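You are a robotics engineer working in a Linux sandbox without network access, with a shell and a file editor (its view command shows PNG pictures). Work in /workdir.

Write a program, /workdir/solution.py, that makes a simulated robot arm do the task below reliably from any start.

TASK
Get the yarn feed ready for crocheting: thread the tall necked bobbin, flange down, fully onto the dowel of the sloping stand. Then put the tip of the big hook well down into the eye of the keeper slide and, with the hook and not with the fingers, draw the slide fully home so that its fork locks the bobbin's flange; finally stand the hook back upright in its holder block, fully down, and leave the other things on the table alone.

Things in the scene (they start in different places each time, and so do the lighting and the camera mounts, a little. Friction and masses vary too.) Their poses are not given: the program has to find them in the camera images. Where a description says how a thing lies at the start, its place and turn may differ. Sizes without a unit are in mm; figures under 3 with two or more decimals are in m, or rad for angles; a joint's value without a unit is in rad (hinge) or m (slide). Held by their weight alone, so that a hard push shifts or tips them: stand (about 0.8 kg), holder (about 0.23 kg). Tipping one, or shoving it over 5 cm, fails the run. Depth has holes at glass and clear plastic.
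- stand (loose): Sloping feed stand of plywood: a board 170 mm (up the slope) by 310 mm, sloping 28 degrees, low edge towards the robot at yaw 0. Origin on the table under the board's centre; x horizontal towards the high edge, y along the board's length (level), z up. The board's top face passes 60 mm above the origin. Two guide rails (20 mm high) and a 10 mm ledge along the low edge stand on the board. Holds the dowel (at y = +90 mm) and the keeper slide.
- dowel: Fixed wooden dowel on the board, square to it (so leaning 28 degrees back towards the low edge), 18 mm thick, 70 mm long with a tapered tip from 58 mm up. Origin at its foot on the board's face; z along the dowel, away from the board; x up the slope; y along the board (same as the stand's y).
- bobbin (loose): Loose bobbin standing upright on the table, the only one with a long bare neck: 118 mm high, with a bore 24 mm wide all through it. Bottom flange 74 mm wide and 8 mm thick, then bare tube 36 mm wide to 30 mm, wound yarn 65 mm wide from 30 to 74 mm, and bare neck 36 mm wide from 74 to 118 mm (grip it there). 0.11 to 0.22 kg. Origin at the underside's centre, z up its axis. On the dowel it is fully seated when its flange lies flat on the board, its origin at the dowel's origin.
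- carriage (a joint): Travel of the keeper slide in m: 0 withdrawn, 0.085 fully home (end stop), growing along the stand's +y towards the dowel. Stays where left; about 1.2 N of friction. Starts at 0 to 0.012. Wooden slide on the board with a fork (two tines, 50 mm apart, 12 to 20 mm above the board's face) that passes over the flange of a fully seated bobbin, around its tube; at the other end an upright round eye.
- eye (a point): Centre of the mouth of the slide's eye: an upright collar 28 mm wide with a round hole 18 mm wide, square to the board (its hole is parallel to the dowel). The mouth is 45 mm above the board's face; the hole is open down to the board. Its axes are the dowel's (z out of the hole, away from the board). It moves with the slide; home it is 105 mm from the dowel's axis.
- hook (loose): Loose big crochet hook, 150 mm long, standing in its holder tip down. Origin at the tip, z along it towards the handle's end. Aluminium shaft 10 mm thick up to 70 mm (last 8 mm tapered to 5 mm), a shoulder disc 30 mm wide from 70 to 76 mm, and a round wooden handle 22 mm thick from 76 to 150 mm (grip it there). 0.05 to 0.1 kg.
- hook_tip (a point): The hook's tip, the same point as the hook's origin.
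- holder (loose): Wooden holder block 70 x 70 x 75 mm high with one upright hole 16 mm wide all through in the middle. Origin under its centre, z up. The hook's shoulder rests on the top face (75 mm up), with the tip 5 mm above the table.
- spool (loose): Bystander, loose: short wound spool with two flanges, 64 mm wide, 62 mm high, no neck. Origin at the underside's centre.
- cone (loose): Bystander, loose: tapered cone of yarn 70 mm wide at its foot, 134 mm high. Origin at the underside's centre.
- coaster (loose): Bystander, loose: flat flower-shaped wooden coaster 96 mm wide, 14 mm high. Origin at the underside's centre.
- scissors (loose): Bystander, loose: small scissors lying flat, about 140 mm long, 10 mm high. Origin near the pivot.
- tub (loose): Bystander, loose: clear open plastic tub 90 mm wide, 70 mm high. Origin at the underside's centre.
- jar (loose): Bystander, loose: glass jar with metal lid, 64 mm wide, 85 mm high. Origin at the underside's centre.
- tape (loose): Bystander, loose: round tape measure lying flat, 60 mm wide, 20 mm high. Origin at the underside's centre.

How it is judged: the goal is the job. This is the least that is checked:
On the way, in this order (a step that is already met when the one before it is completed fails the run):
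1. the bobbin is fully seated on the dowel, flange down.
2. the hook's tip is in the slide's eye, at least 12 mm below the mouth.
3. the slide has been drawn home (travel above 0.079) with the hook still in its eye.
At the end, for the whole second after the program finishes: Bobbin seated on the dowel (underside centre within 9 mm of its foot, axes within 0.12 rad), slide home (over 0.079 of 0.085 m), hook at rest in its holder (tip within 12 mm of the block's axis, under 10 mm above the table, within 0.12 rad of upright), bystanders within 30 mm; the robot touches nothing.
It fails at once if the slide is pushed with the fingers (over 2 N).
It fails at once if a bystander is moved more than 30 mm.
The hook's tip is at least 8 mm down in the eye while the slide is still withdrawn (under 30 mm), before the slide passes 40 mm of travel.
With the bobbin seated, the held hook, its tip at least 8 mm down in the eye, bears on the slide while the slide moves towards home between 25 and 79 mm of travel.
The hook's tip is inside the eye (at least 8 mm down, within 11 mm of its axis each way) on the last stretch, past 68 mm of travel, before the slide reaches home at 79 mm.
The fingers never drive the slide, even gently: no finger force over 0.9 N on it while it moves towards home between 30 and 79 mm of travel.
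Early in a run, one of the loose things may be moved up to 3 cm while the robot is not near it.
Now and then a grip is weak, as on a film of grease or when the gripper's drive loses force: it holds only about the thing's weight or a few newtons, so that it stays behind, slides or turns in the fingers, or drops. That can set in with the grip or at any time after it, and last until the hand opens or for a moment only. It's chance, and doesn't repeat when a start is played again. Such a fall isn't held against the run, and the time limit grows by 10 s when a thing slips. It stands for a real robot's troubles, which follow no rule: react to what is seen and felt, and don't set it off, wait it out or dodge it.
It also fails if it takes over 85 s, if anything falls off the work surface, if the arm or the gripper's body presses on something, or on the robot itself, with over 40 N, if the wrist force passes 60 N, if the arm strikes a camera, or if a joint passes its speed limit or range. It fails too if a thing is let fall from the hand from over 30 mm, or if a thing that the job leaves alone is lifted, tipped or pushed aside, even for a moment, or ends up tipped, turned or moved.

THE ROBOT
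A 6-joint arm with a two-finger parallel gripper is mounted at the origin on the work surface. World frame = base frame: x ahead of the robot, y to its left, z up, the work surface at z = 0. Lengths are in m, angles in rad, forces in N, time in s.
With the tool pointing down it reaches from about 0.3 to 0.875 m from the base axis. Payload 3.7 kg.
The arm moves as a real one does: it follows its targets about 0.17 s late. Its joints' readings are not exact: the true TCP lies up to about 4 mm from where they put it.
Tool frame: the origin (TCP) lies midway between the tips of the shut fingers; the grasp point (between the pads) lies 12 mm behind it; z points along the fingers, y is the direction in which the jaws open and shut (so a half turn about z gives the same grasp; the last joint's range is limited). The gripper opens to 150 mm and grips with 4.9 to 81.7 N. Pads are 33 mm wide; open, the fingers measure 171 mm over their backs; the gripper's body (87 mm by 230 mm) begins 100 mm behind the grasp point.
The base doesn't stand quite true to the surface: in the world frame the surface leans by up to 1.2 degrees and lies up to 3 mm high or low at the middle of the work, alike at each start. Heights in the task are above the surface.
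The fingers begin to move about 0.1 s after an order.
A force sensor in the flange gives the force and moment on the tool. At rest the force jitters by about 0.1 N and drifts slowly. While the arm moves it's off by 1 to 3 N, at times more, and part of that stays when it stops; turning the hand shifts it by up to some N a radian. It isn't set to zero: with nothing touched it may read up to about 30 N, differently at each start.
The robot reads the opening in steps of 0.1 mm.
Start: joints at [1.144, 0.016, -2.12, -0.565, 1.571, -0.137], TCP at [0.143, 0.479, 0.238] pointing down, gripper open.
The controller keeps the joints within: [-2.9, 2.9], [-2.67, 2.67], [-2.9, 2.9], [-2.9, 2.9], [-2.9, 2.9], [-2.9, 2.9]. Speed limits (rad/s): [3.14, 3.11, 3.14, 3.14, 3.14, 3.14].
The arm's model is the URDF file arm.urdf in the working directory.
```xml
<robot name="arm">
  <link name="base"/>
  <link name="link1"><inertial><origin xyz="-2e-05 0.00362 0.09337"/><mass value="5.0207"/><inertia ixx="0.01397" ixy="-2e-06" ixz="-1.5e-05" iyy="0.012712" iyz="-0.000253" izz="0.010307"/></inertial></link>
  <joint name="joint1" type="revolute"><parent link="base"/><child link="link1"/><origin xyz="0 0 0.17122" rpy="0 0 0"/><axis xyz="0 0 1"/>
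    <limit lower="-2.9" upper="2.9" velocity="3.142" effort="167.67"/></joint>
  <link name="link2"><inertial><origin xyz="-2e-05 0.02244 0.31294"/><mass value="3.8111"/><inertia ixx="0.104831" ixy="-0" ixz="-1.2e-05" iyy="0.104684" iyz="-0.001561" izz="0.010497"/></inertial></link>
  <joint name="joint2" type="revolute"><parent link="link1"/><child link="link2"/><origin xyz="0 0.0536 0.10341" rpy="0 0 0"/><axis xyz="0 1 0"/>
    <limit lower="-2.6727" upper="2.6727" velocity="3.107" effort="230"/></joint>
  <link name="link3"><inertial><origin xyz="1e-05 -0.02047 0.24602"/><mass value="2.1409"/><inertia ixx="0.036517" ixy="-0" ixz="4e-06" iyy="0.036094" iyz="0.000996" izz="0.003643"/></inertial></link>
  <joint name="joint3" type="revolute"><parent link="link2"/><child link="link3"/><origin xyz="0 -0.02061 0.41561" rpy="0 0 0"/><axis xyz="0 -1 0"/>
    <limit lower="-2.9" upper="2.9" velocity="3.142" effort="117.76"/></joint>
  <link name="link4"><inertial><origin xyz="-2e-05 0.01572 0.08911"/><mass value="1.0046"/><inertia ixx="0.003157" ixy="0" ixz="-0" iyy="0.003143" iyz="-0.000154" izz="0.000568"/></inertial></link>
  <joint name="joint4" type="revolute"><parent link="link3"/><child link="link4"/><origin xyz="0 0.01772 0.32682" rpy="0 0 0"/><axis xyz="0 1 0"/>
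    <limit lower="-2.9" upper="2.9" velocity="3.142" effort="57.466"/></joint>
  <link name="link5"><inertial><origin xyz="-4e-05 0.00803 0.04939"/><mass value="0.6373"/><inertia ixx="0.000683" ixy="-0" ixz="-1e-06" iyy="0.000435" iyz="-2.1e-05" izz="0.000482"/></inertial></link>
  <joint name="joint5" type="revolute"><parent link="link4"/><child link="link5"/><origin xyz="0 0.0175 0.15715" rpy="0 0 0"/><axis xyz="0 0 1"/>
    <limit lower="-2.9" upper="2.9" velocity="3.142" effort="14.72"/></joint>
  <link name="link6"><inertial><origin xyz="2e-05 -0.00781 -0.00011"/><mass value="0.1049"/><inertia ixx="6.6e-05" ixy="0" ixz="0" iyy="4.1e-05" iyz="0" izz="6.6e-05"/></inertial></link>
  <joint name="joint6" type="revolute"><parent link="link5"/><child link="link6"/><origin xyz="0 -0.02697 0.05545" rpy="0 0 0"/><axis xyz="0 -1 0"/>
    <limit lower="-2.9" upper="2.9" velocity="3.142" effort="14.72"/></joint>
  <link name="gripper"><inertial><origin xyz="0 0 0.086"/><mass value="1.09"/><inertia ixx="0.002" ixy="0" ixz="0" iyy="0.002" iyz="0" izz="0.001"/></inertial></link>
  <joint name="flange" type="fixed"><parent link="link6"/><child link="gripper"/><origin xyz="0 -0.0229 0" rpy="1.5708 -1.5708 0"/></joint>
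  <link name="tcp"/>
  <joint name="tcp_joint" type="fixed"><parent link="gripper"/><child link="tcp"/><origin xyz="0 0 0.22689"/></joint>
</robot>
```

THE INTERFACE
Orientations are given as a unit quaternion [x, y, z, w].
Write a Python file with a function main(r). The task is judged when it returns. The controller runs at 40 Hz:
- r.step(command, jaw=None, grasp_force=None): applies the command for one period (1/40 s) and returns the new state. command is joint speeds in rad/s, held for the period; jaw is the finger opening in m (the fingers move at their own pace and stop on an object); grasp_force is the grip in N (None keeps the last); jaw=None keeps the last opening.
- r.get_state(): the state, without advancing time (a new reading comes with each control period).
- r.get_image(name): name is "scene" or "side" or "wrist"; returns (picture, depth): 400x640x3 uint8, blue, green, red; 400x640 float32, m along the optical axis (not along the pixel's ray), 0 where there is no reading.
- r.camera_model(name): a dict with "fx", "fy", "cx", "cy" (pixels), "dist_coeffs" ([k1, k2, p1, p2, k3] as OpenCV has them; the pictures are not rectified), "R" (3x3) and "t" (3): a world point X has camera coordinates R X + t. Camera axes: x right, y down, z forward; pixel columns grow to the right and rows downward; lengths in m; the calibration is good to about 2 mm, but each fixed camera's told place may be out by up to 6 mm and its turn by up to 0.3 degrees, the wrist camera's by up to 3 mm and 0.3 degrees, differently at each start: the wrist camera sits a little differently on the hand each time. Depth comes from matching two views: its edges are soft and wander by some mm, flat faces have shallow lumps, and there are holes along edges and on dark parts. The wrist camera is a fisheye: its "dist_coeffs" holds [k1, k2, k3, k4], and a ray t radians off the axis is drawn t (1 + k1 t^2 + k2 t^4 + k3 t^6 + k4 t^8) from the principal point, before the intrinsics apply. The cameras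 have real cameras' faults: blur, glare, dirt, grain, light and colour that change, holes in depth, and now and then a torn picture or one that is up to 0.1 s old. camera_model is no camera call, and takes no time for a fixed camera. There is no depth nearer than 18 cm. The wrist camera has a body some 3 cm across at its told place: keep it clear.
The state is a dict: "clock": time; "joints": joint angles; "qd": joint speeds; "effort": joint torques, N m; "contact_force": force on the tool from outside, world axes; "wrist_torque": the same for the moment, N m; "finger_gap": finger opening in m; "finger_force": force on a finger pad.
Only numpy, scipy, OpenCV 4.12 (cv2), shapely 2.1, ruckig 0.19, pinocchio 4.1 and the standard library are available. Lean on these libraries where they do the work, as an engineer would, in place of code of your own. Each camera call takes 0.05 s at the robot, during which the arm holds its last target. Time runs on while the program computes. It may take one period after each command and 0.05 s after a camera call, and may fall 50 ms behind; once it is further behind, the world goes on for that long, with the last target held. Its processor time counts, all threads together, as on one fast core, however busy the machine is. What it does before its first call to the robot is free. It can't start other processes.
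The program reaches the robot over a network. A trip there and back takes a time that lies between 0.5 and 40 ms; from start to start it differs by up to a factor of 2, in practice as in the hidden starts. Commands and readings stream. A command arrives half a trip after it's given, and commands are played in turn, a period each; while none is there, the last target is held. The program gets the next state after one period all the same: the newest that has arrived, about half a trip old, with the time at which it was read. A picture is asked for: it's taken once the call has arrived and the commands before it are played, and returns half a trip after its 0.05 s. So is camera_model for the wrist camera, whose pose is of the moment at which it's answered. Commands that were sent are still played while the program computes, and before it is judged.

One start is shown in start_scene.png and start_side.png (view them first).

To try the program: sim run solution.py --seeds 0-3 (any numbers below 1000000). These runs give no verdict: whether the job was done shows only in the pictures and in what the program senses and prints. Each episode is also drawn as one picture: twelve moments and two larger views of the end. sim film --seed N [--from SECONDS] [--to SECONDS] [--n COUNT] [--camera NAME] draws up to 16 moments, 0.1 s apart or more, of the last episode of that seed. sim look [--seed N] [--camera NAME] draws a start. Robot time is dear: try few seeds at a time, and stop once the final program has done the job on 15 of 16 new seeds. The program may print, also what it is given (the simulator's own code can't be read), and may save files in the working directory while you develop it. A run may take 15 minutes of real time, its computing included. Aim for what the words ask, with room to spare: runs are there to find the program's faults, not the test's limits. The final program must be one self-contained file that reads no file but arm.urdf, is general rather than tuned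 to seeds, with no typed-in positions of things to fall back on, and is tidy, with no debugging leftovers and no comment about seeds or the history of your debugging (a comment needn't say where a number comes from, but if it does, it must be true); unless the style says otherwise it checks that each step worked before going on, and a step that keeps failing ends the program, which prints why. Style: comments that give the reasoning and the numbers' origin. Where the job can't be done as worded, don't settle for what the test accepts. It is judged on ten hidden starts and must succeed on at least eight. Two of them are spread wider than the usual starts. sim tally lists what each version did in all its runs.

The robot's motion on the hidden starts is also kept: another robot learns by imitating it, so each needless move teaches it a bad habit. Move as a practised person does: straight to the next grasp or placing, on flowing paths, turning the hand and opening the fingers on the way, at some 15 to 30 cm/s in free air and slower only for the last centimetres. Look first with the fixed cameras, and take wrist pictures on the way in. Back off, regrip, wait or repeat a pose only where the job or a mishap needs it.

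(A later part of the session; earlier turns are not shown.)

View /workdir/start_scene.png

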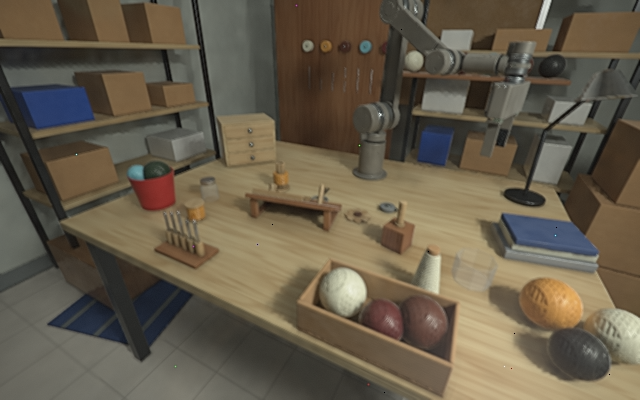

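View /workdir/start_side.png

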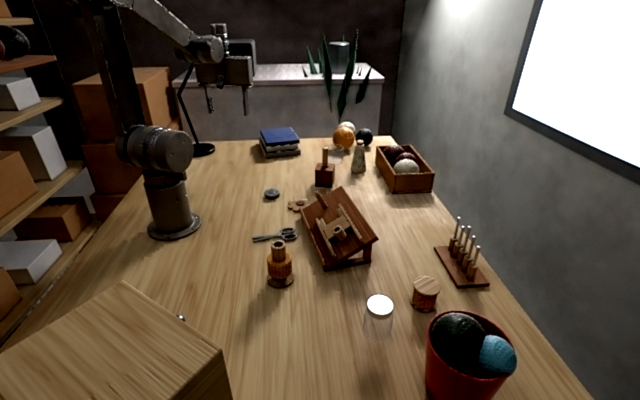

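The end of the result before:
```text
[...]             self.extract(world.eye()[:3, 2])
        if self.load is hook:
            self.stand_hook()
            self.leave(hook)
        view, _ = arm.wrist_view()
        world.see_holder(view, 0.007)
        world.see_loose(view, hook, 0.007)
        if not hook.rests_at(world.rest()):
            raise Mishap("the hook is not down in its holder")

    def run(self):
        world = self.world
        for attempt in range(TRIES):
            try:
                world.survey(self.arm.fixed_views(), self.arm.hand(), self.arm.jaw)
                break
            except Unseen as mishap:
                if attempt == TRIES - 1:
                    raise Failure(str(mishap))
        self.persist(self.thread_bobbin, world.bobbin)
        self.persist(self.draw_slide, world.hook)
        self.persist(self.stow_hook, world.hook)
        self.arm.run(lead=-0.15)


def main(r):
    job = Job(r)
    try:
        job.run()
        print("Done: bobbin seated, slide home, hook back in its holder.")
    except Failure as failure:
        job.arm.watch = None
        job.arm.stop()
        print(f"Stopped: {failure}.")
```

```bash
cd /workdir && sed -n 1,480p solution.py
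```

```bash
cd /workdir && sed -n 481,930p solution.py
```

```bash
cd /workdir && sed -n '931,$p' solution.py
```

```text
"""Thread the bobbin onto the dowel, lock it by drawing the slide with the hook, put the hook back.

The fixed cameras find things to within about a centimetre. The fits leave only 3 to 4 mm a side,
so every approach ends with one wrist picture that shows the held thing and its target together:
errors of the camera's mount and of the joint readings are then common to both and cancel.

Poses are 4x4 matrices; lengths are in m. Sizes come from the task's description unless a comment
says that they were measured.
"""
import time
from contextlib import suppress
from itertools import product

import cv2
import numpy as np
import pinocchio as pin
import ruckig
from scipy import ndimage
from scipy.optimize import least_squares
from scipy.spatial import cKDTree
from scipy.spatial.transform import Rotation

cv2.setNumThreads(1)  # all threads' time is charged, so more of them gain nothing
inv = np.linalg.inv
norm = np.linalg.norm

DT = 1 / 40
UP = np.array([0.0, 0.0, 1.0])
DOWN = np.diag([1.0, -1.0, -1.0])  # tool pointing down, wrist camera on the +x side
PAD = 0.012                        # grasp point behind the TCP
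TOOL_LENGTH = 0.227                # flange to TCP, from the URDF
GRIP = 40.0                        # N; half the gripper's range, far above any load in this job

SLOPE = np.radians(28)
DOWEL_Y, DOWEL_TOP = 0.090, 0.070
STROKE = 0.085                     # the slide's full travel
EYE_Y = DOWEL_Y - 0.105 - STROKE   # the eye's axis when the slide is withdrawn
EYE_TOP = 0.045
EYE_PLAY = 0.004                   # 10 mm shaft in an 18 mm hole
HOLDER_TOP, HOOK_REST = 0.075, 0.005


class Mishap(Exception):
    """A step went wrong in a way that another try may mend."""


class Unseen(Mishap):
    """A picture does not show what it should."""


class BadGrip(Mishap):
    """The thing is still in the hand, but has to be set down and gripped afresh."""


class WeakGrip(Mishap):
    """The fingers have lost their force, for now."""


class Failure(Exception):
    """The job cannot go on."""


# ---------------------------------------------------------------------------------- geometry

def pose(R=None, p=(0, 0, 0)):
    T = np.eye(4)
    T[:3, 3] = p
    if R is not None:
        T[:3, :3] = R
    return T


def shift(x=0.0, y=0.0, z=0.0):
    return pose(p=(x, y, z))


def turn(x=0.0, y=0.0, z=0.0):
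    return pose(pin.exp3(np.array([x, y, z], float)))


def moved(T, offset):
    return pose(p=offset) @ T


def to_world(T, points):
    return points @ T[:3, :3].T + T[:3, 3]


def to_local(T, points):
    return (points - T[:3, 3]) @ T[:3, :3]


def swing(a, b):
    """Rotation vector of the shortest turn from direction a to direction b."""
    axis = np.cross(a, b)
    return axis * np.arctan2(norm(axis), a @ b) / max(norm(axis), 1e-12)


def wrap(angle):
    return (angle + np.pi) % (2 * np.pi) - np.pi


def azimuth(v):
    return np.arctan2(v[1], v[0])


def facing(T, direction):
    """T turned about its own z axis until its x axis comes nearest to a direction."""
    return T @ turn(z=azimuth(T[:3, :3].T @ direction))


def span(reach, step):
    return np.arange(-round(reach / step), round(reach / step) + 1) * step


def variations(T, xs, ys, yaws=(0.0,)):
    """Copies of T shifted in the horizontal and turned about the vertical through its origin."""
    turned = np.array([pose(turn(z=a)[:3, :3] @ T[:3, :3], T[:3, 3]) for a in yaws])
    poses = np.tile(turned, (len(xs), len(ys), 1, 1, 1))
    poses[..., 0, 3] += np.reshape(xs, (-1, 1, 1))
    poses[..., 1, 3] += np.reshape(ys, (1, -1, 1))
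    return poses.reshape(-1, 4, 4)


BOARD = shift(z=0.060) @ turn(y=-SLOPE)  # middle of the board's face, in the stand's frame


# ------------------------------------------------------- shapes, as signed distance functions

def prism(*extents):
    """Distance to the region in which each (coordinate, low, high) holds."""
    excess = [np.maximum(low - u, u - high) for u, low, high in extents]
    outside = np.sqrt(sum(np.maximum(e, 0) ** 2 for e in excess))
    return outside + np.minimum(np.maximum.reduce(excess), 0)


def turned_part(p, sections):
    """Distance to a body of revolution made of solid (radius, bottom, top) cylinders."""
    r, z = np.hypot(p[:, 0], p[:, 1]), p[:, 2]
    return np.minimum.reduce([prism((r, -1, radius), (z, low, high)) for radius, low, high in sections])


def bobbin_distance(p):
    body = turned_part(p, [(0.037, 0, 0.008), (0.018, 0, 0.118), (0.0325, 0.030, 0.074)])
    return np.maximum(body, 0.012 - np.hypot(p[:, 0], p[:, 1]))


def hook_distance(p):
    return turned_part(p, [(0.0035, 0, 0.02), (0.005, 0.006, 0.1), (0.015, 0.070, 0.076),
                           (0.011, 0.070, 0.150)])


def holder_distance(p):
    x, y, z = p.T
    block = prism((x, -0.035, 0.035), (y, -0.035, 0.035), (z, 0, HOLDER_TOP))
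    return np.maximum(block, 0.008 - np.hypot(x, y))


def board_distance(p):
    """Board, ledge, rails and dowel. The plan of rails and ledge was measured with the wrist camera."""
    x, y, z = p.T
    taper = 0.3 * np.maximum(z - 0.058, 0)
    return np.minimum.reduce([
        prism((x, -0.085, 0.085), (y, -0.155, 0.155), (z, -0.010, 0)),
        prism((x, -0.085, -0.075), (y, -0.155, 0.155), (z, -0.010, 0.010)),
        prism((abs(x), 0.039, 0.047), (y, -0.150, 0.040), (z, -0.010, 0.020)),
        prism((np.hypot(x, y - DOWEL_Y) + taper, -1, 0.009), (z, -0.010, DOWEL_TOP))])


def slide_distance(p):
    """Collar, plate and tines, about the eye's foot. Plate and tine lengths were measured."""
    x, y, z = p.T
    return np.minimum.reduce([
        prism((np.hypot(x, y), 0.009, 0.014), (z, 0, EYE_TOP)),
        prism((x, -0.038, 0.038), (y, 0.013, 0.073), (z, 0, 0.020)),
        prism((abs(x), 0.025, 0.038), (y, 0.050, 0.115), (z, 0.012, 0.020))])


def finger_distance(p, gap):
    x, y, z = p.T
    return prism((x, -0.0165, 0.0165), (abs(y), gap / 2, gap / 2 + 0.0105), (z, -0.12, 0))


def hand_distance(p, gap):
    """Fingers and body in the tool frame; the body's box is drawn on up to the wrist."""
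    x, y, z = p.T
    body = prism((x, -0.0435, 0.0435), (y, -0.115, 0.115), (z, -0.30, -0.100 - PAD))
    camera = prism((x, 0, 0.095), (y, -0.04, 0.04), (z, -0.30, -0.185))
    return np.minimum.reduce([finger_distance(p, gap), body, camera])


class Shape:
    """A distance function, with points and normals sampled on its surface."""

    def __init__(self, distance, low, high):
        self.distance = distance
        p = np.random.default_rng(0).uniform(np.array(low) - 0.002, np.array(high) + 0.002, (150000, 3))
        p = p[abs(distance(p)) < 0.001]
        normals = np.stack([distance(p + e) - distance(p - e) for e in np.eye(3) * 1e-4], 1) / 2e-4
        p -= normals * distance(p)[:, None]
        good = abs(norm(normals, axis=1) - 1) < 0.01
        self.points, self.normals = p[good][:3000].astype("f4"), normals[good][:3000].astype("f4")


class Thing:
    """What is believed about one thing: its pose, and the table as seen in the same picture."""

    def __init__(self, name, shape, length=None, holds=()):
        self.name, self.shape, self.length = name, shape, length
        self.holds = holds  # (height, width) of the places where it can be gripped, best first
        self.pose = self.table = None

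    def standing(self):
        return self.pose[2, 2] > 0.7

    def lowest(self, poses):
        """The height of its lowest point in each of some poses."""
        return (poses[..., 2, :3] @ self.shape.points[:300].T).min(-1) + poses[..., 2, 3]

    def way_out(self):
        """The direction in which the hand leaves it, or leaves with it."""
        return self.pose[:3, 2] if self.standing() else UP

    def rests_at(self, T):
        """Whether it sits at T, give or take the 3 mm of play round the dowel or in the holder."""
        d = inv(T) @ self.pose
        return norm(d[:2, 3]) < 0.007 and abs(d[2, 3]) < 0.003 and d[2, 2] > np.cos(0.07)


# Sampling surfaces is done here, before the robot's clock starts.
BOBBIN = Shape(bobbin_distance, (-0.037, -0.037, 0), (0.037, 0.037, 0.118))
HOOK = Shape(hook_distance, (-0.015, -0.015, 0), (0.015, 0.015, 0.150))
HOLDER = Shape(holder_distance, (-0.035, -0.035, 0.005), (0.035, 0.035, HOLDER_TOP))
STAND = Shape(board_distance, (-0.085, -0.155, -0.004), (0.085, 0.155, DOWEL_TOP))
SLIDE = Shape(slide_distance, (-0.038, -0.014, 0.005), (0.038, 0.115, EYE_TOP))


# ------------------------------------------------------------------------------------ vision

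class Lens:
    """A camera's rays, and a map onto an ideal pinhole picture, in which look-ups are cheap."""

    def __init__(self, model, fisheye):
        K = np.array([[model["fx"], 0, model["cx"]], [0, model["fy"], model["cy"]], [0, 0, 1]])
        dist, lib = np.array(model["dist_coeffs"], float), cv2.fisheye if fisheye else cv2
        pixels = np.dstack(np.meshgrid(np.arange(640.0), np.arange(400.0))).reshape(-1, 1, 2)
        xy = lib.undistortPoints(pixels, K, dist).reshape(400, 640, 2)
        self.rays = np.dstack([xy, np.ones((400, 640))]).astype("f4")
        self.focal, self.half = float(model["fx"]), 330
        ideal = np.array([[self.focal, 0, self.half], [0, self.focal, self.half], [0, 0, 1]])
        self.maps = lib.initUndistortRectifyMap(K, dist, np.eye(3), ideal, (2 * self.half + 1,) * 2,
                                                cv2.CV_32FC1)
        self.pose = inv(pose(model["R"], model["t"]))


class View:
    """One depth picture, with the pose of the camera that took it."""

    def __init__(self, lens, depth, camera):
        self.lens, self.camera = lens, camera
        seen = (depth > 0) & (depth < 2.0)
        self.points = to_world(camera.astype("f4"), lens.rays[seen] * depth[seen][:, None])
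        self.depth = cv2.remap(depth, *lens.maps, cv2.INTER_NEAREST)
        self.depth[[0, -1]] = self.depth[:, [0, -1]] = 0  # look-ups outside the picture land here

    def near(self, centre, radius):
        d = self.points[:, :2] - centre[:2].astype("f4")
        return self.points[d[:, 0] ** 2 + d[:, 1] ** 2 < radius ** 2]

    def pixels(self, x, y, z):
        f, half = self.lens.focal, self.lens.half
        return tuple(np.clip(w / z * f + half + 0.5, 0, 2 * half).astype(int) for w in (y, x))

    def agreement(self, shape, poses, tolerance, count, penalty=1):
        """Score (at most 1) for each pose, over the part of the surface that faces the camera.

        A point counts for the pose if the picture has a surface there, against it if the camera
        sees through it, and not at all if it is hidden or falls on a hole.
        """
        C = (inv(self.camera) @ poses).astype("f4")
        p = C[:, :3, :3] @ shape.points[:count].T + C[:, :3, 3:]
        lean = -(p * (C[:, :3, :3] @ shape.normals[:count].T)).sum(1)
        z = np.maximum(p[:, 2], 0.01)
        front = lean > 0.2 * z
        depth = self.depth[self.pixels(p[:, 0], p[:, 1], z)]
        miss = (depth / z - 1) * lean / tolerance
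        vote = np.maximum(1 - miss ** 2, np.where(miss > 0, -penalty, 0))
        return (vote * (front & (depth > 0))).sum(1) / np.maximum(front.sum(1), 1)

    def unseen(self, points):
        """Which points fall on a broad hole in the depth picture, and which do so or are hidden."""
        x, y, z = to_local(self.camera, points).T
        depth = cv2.dilate(self.depth, np.ones((5, 5)))[self.pixels(x, y, z)]
        return depth == 0, depth < z - 0.02


def fit_table(points, table):
    """Refit the table's frame (z normal, origin under the base) to the points that lie near it."""
    points = points[::max(1, len(points) // 4000)].astype(float)
    for band in (0.025, 0.012, 0.006, 0.004, 0.003):
        near = points[abs(to_local(table, points)[:, 2]) < band]
        if len(near) < 200:
            break
        a, b, c = np.linalg.lstsq(np.c_[near[:, :2], np.ones(len(near))], near[:, 2], rcond=None)[0]
        table = shift(z=c) @ turn(x=b, y=-a)
    return table


def match_standing(clouds, spot, distance, height, yaws):
    """Score (0 to 1) and pose of an upright shape near a spot, in the table's frame.

    The score is the share of the points there that lie on the shape, less if its top is at the
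    wrong height. The fixed cameras disagree by up to 15 mm, so each cloud is fitted on its own.
    """
    clouds = [c[norm(c[:, :2] - spot[:2, 3], axis=1) < 0.055] for c in clouds]
    points = np.vstack(clouds)
    top = np.percentile(points[norm(points[:, :2] - spot[:2, 3], axis=1) < 0.03, 2], 99)
    if abs(top - height) > 0.025:
        return 0.0, spot
    grid = variations(spot, span(0.016, 0.004), span(0.016, 0.004), yaws)
    fits = []
    for cloud in filter(len, clouds):
        p = (cloud[::1 + len(cloud) // 120] - grid[:, None, :3, 3]) @ grid[:, :3, :3]
        share = np.exp(-(distance(p.reshape(-1, 3)) / 0.006) ** 2).reshape(len(grid), -1).mean(1)
        fits.append((len(cloud), share.max(), grid[share.argmax()]))
    sizes, shares, poses = zip(*fits)
    T = pose(poses[np.argmax(sizes)][:3, :3], np.average(poses, 0, np.sqrt(sizes))[:3, 3])
    return np.average(shares, weights=sizes) * np.exp(-((top - height) / 0.02) ** 2), T


class Fitter:
    """Finds shapes in views, calling pace() often so that the arm keeps moving meanwhile."""

    def __init__(self, pace):
        self.pace = pace

    def search(self, views, shape, poses, tolerance, count=400):
        """The best of some candidate poses, and its score."""
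        scores = []
        for i in range(0, len(poses), 250):
            scores.append(np.mean([v.agreement(shape, poses[i:i + 250], tolerance, count) for v in views], 0))
            self.pace()
        scores = np.concatenate(scores)
        return poses[scores.argmax()], scores.max()

    def refine(self, points, distance, T, slack, extra=(), noises=(0.002, 0.001)):
        """Robust least squares fit of a distance function, from a start within a few mm.

        slack holds how far the start is trusted along and about its own axes; extra holds further
        parameters of the distance function. Returns the pose and those parameters.
        """
        start, slack = T, np.array(slack)
        x = np.r_[np.zeros(6), extra]
        local = to_local(start, points).astype(float)

        def distances(x, p):
            return distance((p - x[:3]) @ pin.exp3(x[3:6]), *x[6:])

        def residuals(x, p, noise):
            self.pace()
            r = distances(x, p) / noise
            # Cauchy loss on the points (edges have stray readings), plain squares on the prior.
            return np.r_[np.sign(r) * np.sqrt(np.log1p(r * r)), x[:6] / slack]

        for noise in noises:
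            p = local[abs(distances(x, local)) < 3.5 * noise]
            # A broad base face would drown the small features that fix the position along it.
            parts = p[p[:, 2] > 0.004], p[p[:, 2] <= 0.004]
            p = np.vstack([part[::1 + len(part) // most] for part, most in zip(parts, (1200, 600))])
            if len(p) < 30:
                break
            scale = np.r_[[0.001] * 3, [0.015] * 3, [0.001] * len(extra)]
            x = least_squares(residuals, x, args=(p, noise), x_scale=scale, ftol=1e-3, max_nfev=10).x
        return start @ pose(pin.exp3(x[3:6]), x[:3]), x[6:]

    def round_part(self, view, points, shape, T, tilts):
        """Fit a body of revolution. Only its small steps tell how far along its axis it lies, and
        least squares misses them from more than a few mm away, so that is searched in between."""
        slack = [0.01] * 3 + tilts + [1e-4]
        T, _ = self.refine(points, shape.distance, T, slack, noises=(0.002,))
        T, _ = self.search([view], shape, np.array([T @ shift(z=z) for z in span(0.024, 0.002)]), 0.003, 2000)
        return self.refine(points, shape.distance, T, slack, noises=(0.001,))[0]

    def any_pose(self, view, thing, table, cluster, surroundings):
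        """Score and pose of a round thing on a cluster of points, however it may lie.

        The score is strict, lest a bystander be taken for it: parts that are not there weigh
        heavily, and so do surroundings that touch the shape without being on it.
        """
        rng, middle = np.random.default_rng(0), shift(z=-thing.length / 2)

        def best(poses, tolerance):
            # Sunk into the table, any shape would find a surface to agree with.
            poses = poses[thing.lowest(inv(table) @ poses) > -0.003]
            return self.search([view], thing.shape, poses, tolerance, 200)[0] if len(poses) else None

        def scatter(rotations, positions):
            poses = np.tile(np.eye(4), (len(positions), 1, 1))
            poses[:, :3, :3], poses[:, :3, 3] = rotations.as_matrix(), positions
            return poses

        # Random poses round the cluster's near side: some any way up, some lying on the table.
        starts, n = [], 1500
        for lying in (False, False, True, True):
            flat = Rotation.from_euler("yz", np.c_[rng.normal(np.pi / 2, 0.06, n), rng.uniform(0, 2 * np.pi, n)])
            poses = scatter(flat if lying else Rotation.random(n, rng),
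                            to_local(table, cluster[rng.integers(len(cluster), size=n)]) + rng.normal(0, 0.006, (n, 3)))
            poses[:, :3, 3] += poses[:, :3, 2] * rng.uniform(-0.04, 0.04, (n, 1)) - UP * thing.holds[0][1] / 2
            poses = poses @ middle
            poses[:, 2, 3] -= lying * thing.lowest(poses)
            starts.append(best(table @ poses, 0.008))

        fits = [(0.0, thing.pose)]
        for start in (T for T in starts if T is not None):
            for T in (start, start @ inv(middle) @ turn(x=np.pi) @ middle):  # end for end it looks much the same
                for spread in (0.008, 0.004):
                    steps = scatter(Rotation.from_rotvec(rng.normal(0, 15 * spread, (300, 3))),
                                    rng.normal(0, spread, (300, 3)) * (0.6, 0.6, 2.5))
                    T = T if (better := best(T @ inv(middle) @ steps @ middle, spread)) is None else better
                T = self.round_part(view, surroundings, thing.shape, T, [0.1, 0.1])
                distances = abs(thing.shape.distance(to_local(T, surroundings)))
                share = (distances < 0.003).sum() / max((distances < 0.015).sum(), 50)
                if thing.lowest(inv(table) @ T) > -0.005:
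                    fits.append((view.agreement(thing.shape, T[None], 0.003, 1000, penalty=3)[0] * share, T))
        return max(fits, key=lambda fit: fit[0])


def thinned(points, cell):
    """One point for each cell that holds more than a stray reading or two."""
    cells, counts = np.unique(np.round(points / cell), axis=0, return_counts=True)
    return cells[counts > 2] * cell


def clusters(points, least):
    """Groups of at least so many points that hang together on a 1 cm grid."""
    if not len(points):
        return []
    cells = tuple(((points[:, :2] - points[:, :2].min(0)) / 0.01).astype(int).T)
    grid = np.zeros([c.max() + 1 for c in cells])
    np.add.at(grid, cells, 1)
    labels = ndimage.label(grid > 1, np.ones((3, 3)))[0][cells]
    groups = [points[labels == i] for i in range(1, labels.max() + 1)]
    return [group for group in groups if len(group) >= least]


class World:
    """The things of the job, the clutter round them, and the means to find them in pictures."""

    def __init__(self, pace):
        self.fit = Fitter(pace)
        # Neck and handle are gripped so that the pads' lowest corner stays clear of yarn and
        # shoulder. The other holds are for a fallen thing with that place out of reach.
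        self.bobbin = Thing("bobbin", BOBBIN, 0.118, [(0.100, 0.036), (0.052, 0.065)])
        self.hook = Thing("hook", HOOK, 0.150, [(0.118, 0.022), (0.100, 0.022), (0.136, 0.022)])
        self.holder = Thing("holder", HOLDER)
        self.stand = Thing("stand", STAND)  # its pose is that of the board's face
        self.things = [self.bobbin, self.hook, self.holder, self.stand]
        self.travel = 0.006
        self.table = self.clutter = None
        self.nearby = np.empty((0, 3))  # what the wrist camera saw round a fallen thing, flat things too

    def seat(self):
        return self.stand.pose @ shift(y=DOWEL_Y)

    def eye(self):
        return self.stand.pose @ shift(y=EYE_Y + self.travel)

    def rest(self):
        return self.holder.pose @ shift(z=HOOK_REST)

    def obstacles(self, without):
        parts = [to_world(t.pose, t.shape.points[:1500 if t is self.stand else 300])
                 for t in self.things if t is not without]
        return np.vstack(parts + [self.clutter, self.nearby, to_world(self.eye(), SLIDE.points[:300])])

    def level(self, views):
        """Shift each fixed view onto their common table plane; return each one's points above it."""
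        def workspace(p):
            reach = np.hypot(p[:, 0], p[:, 1])
            return p[(reach > 0.25) & (reach < 0.95) & (p[:, 0] > 0) & (p[:, 2] < 0.32)]
```

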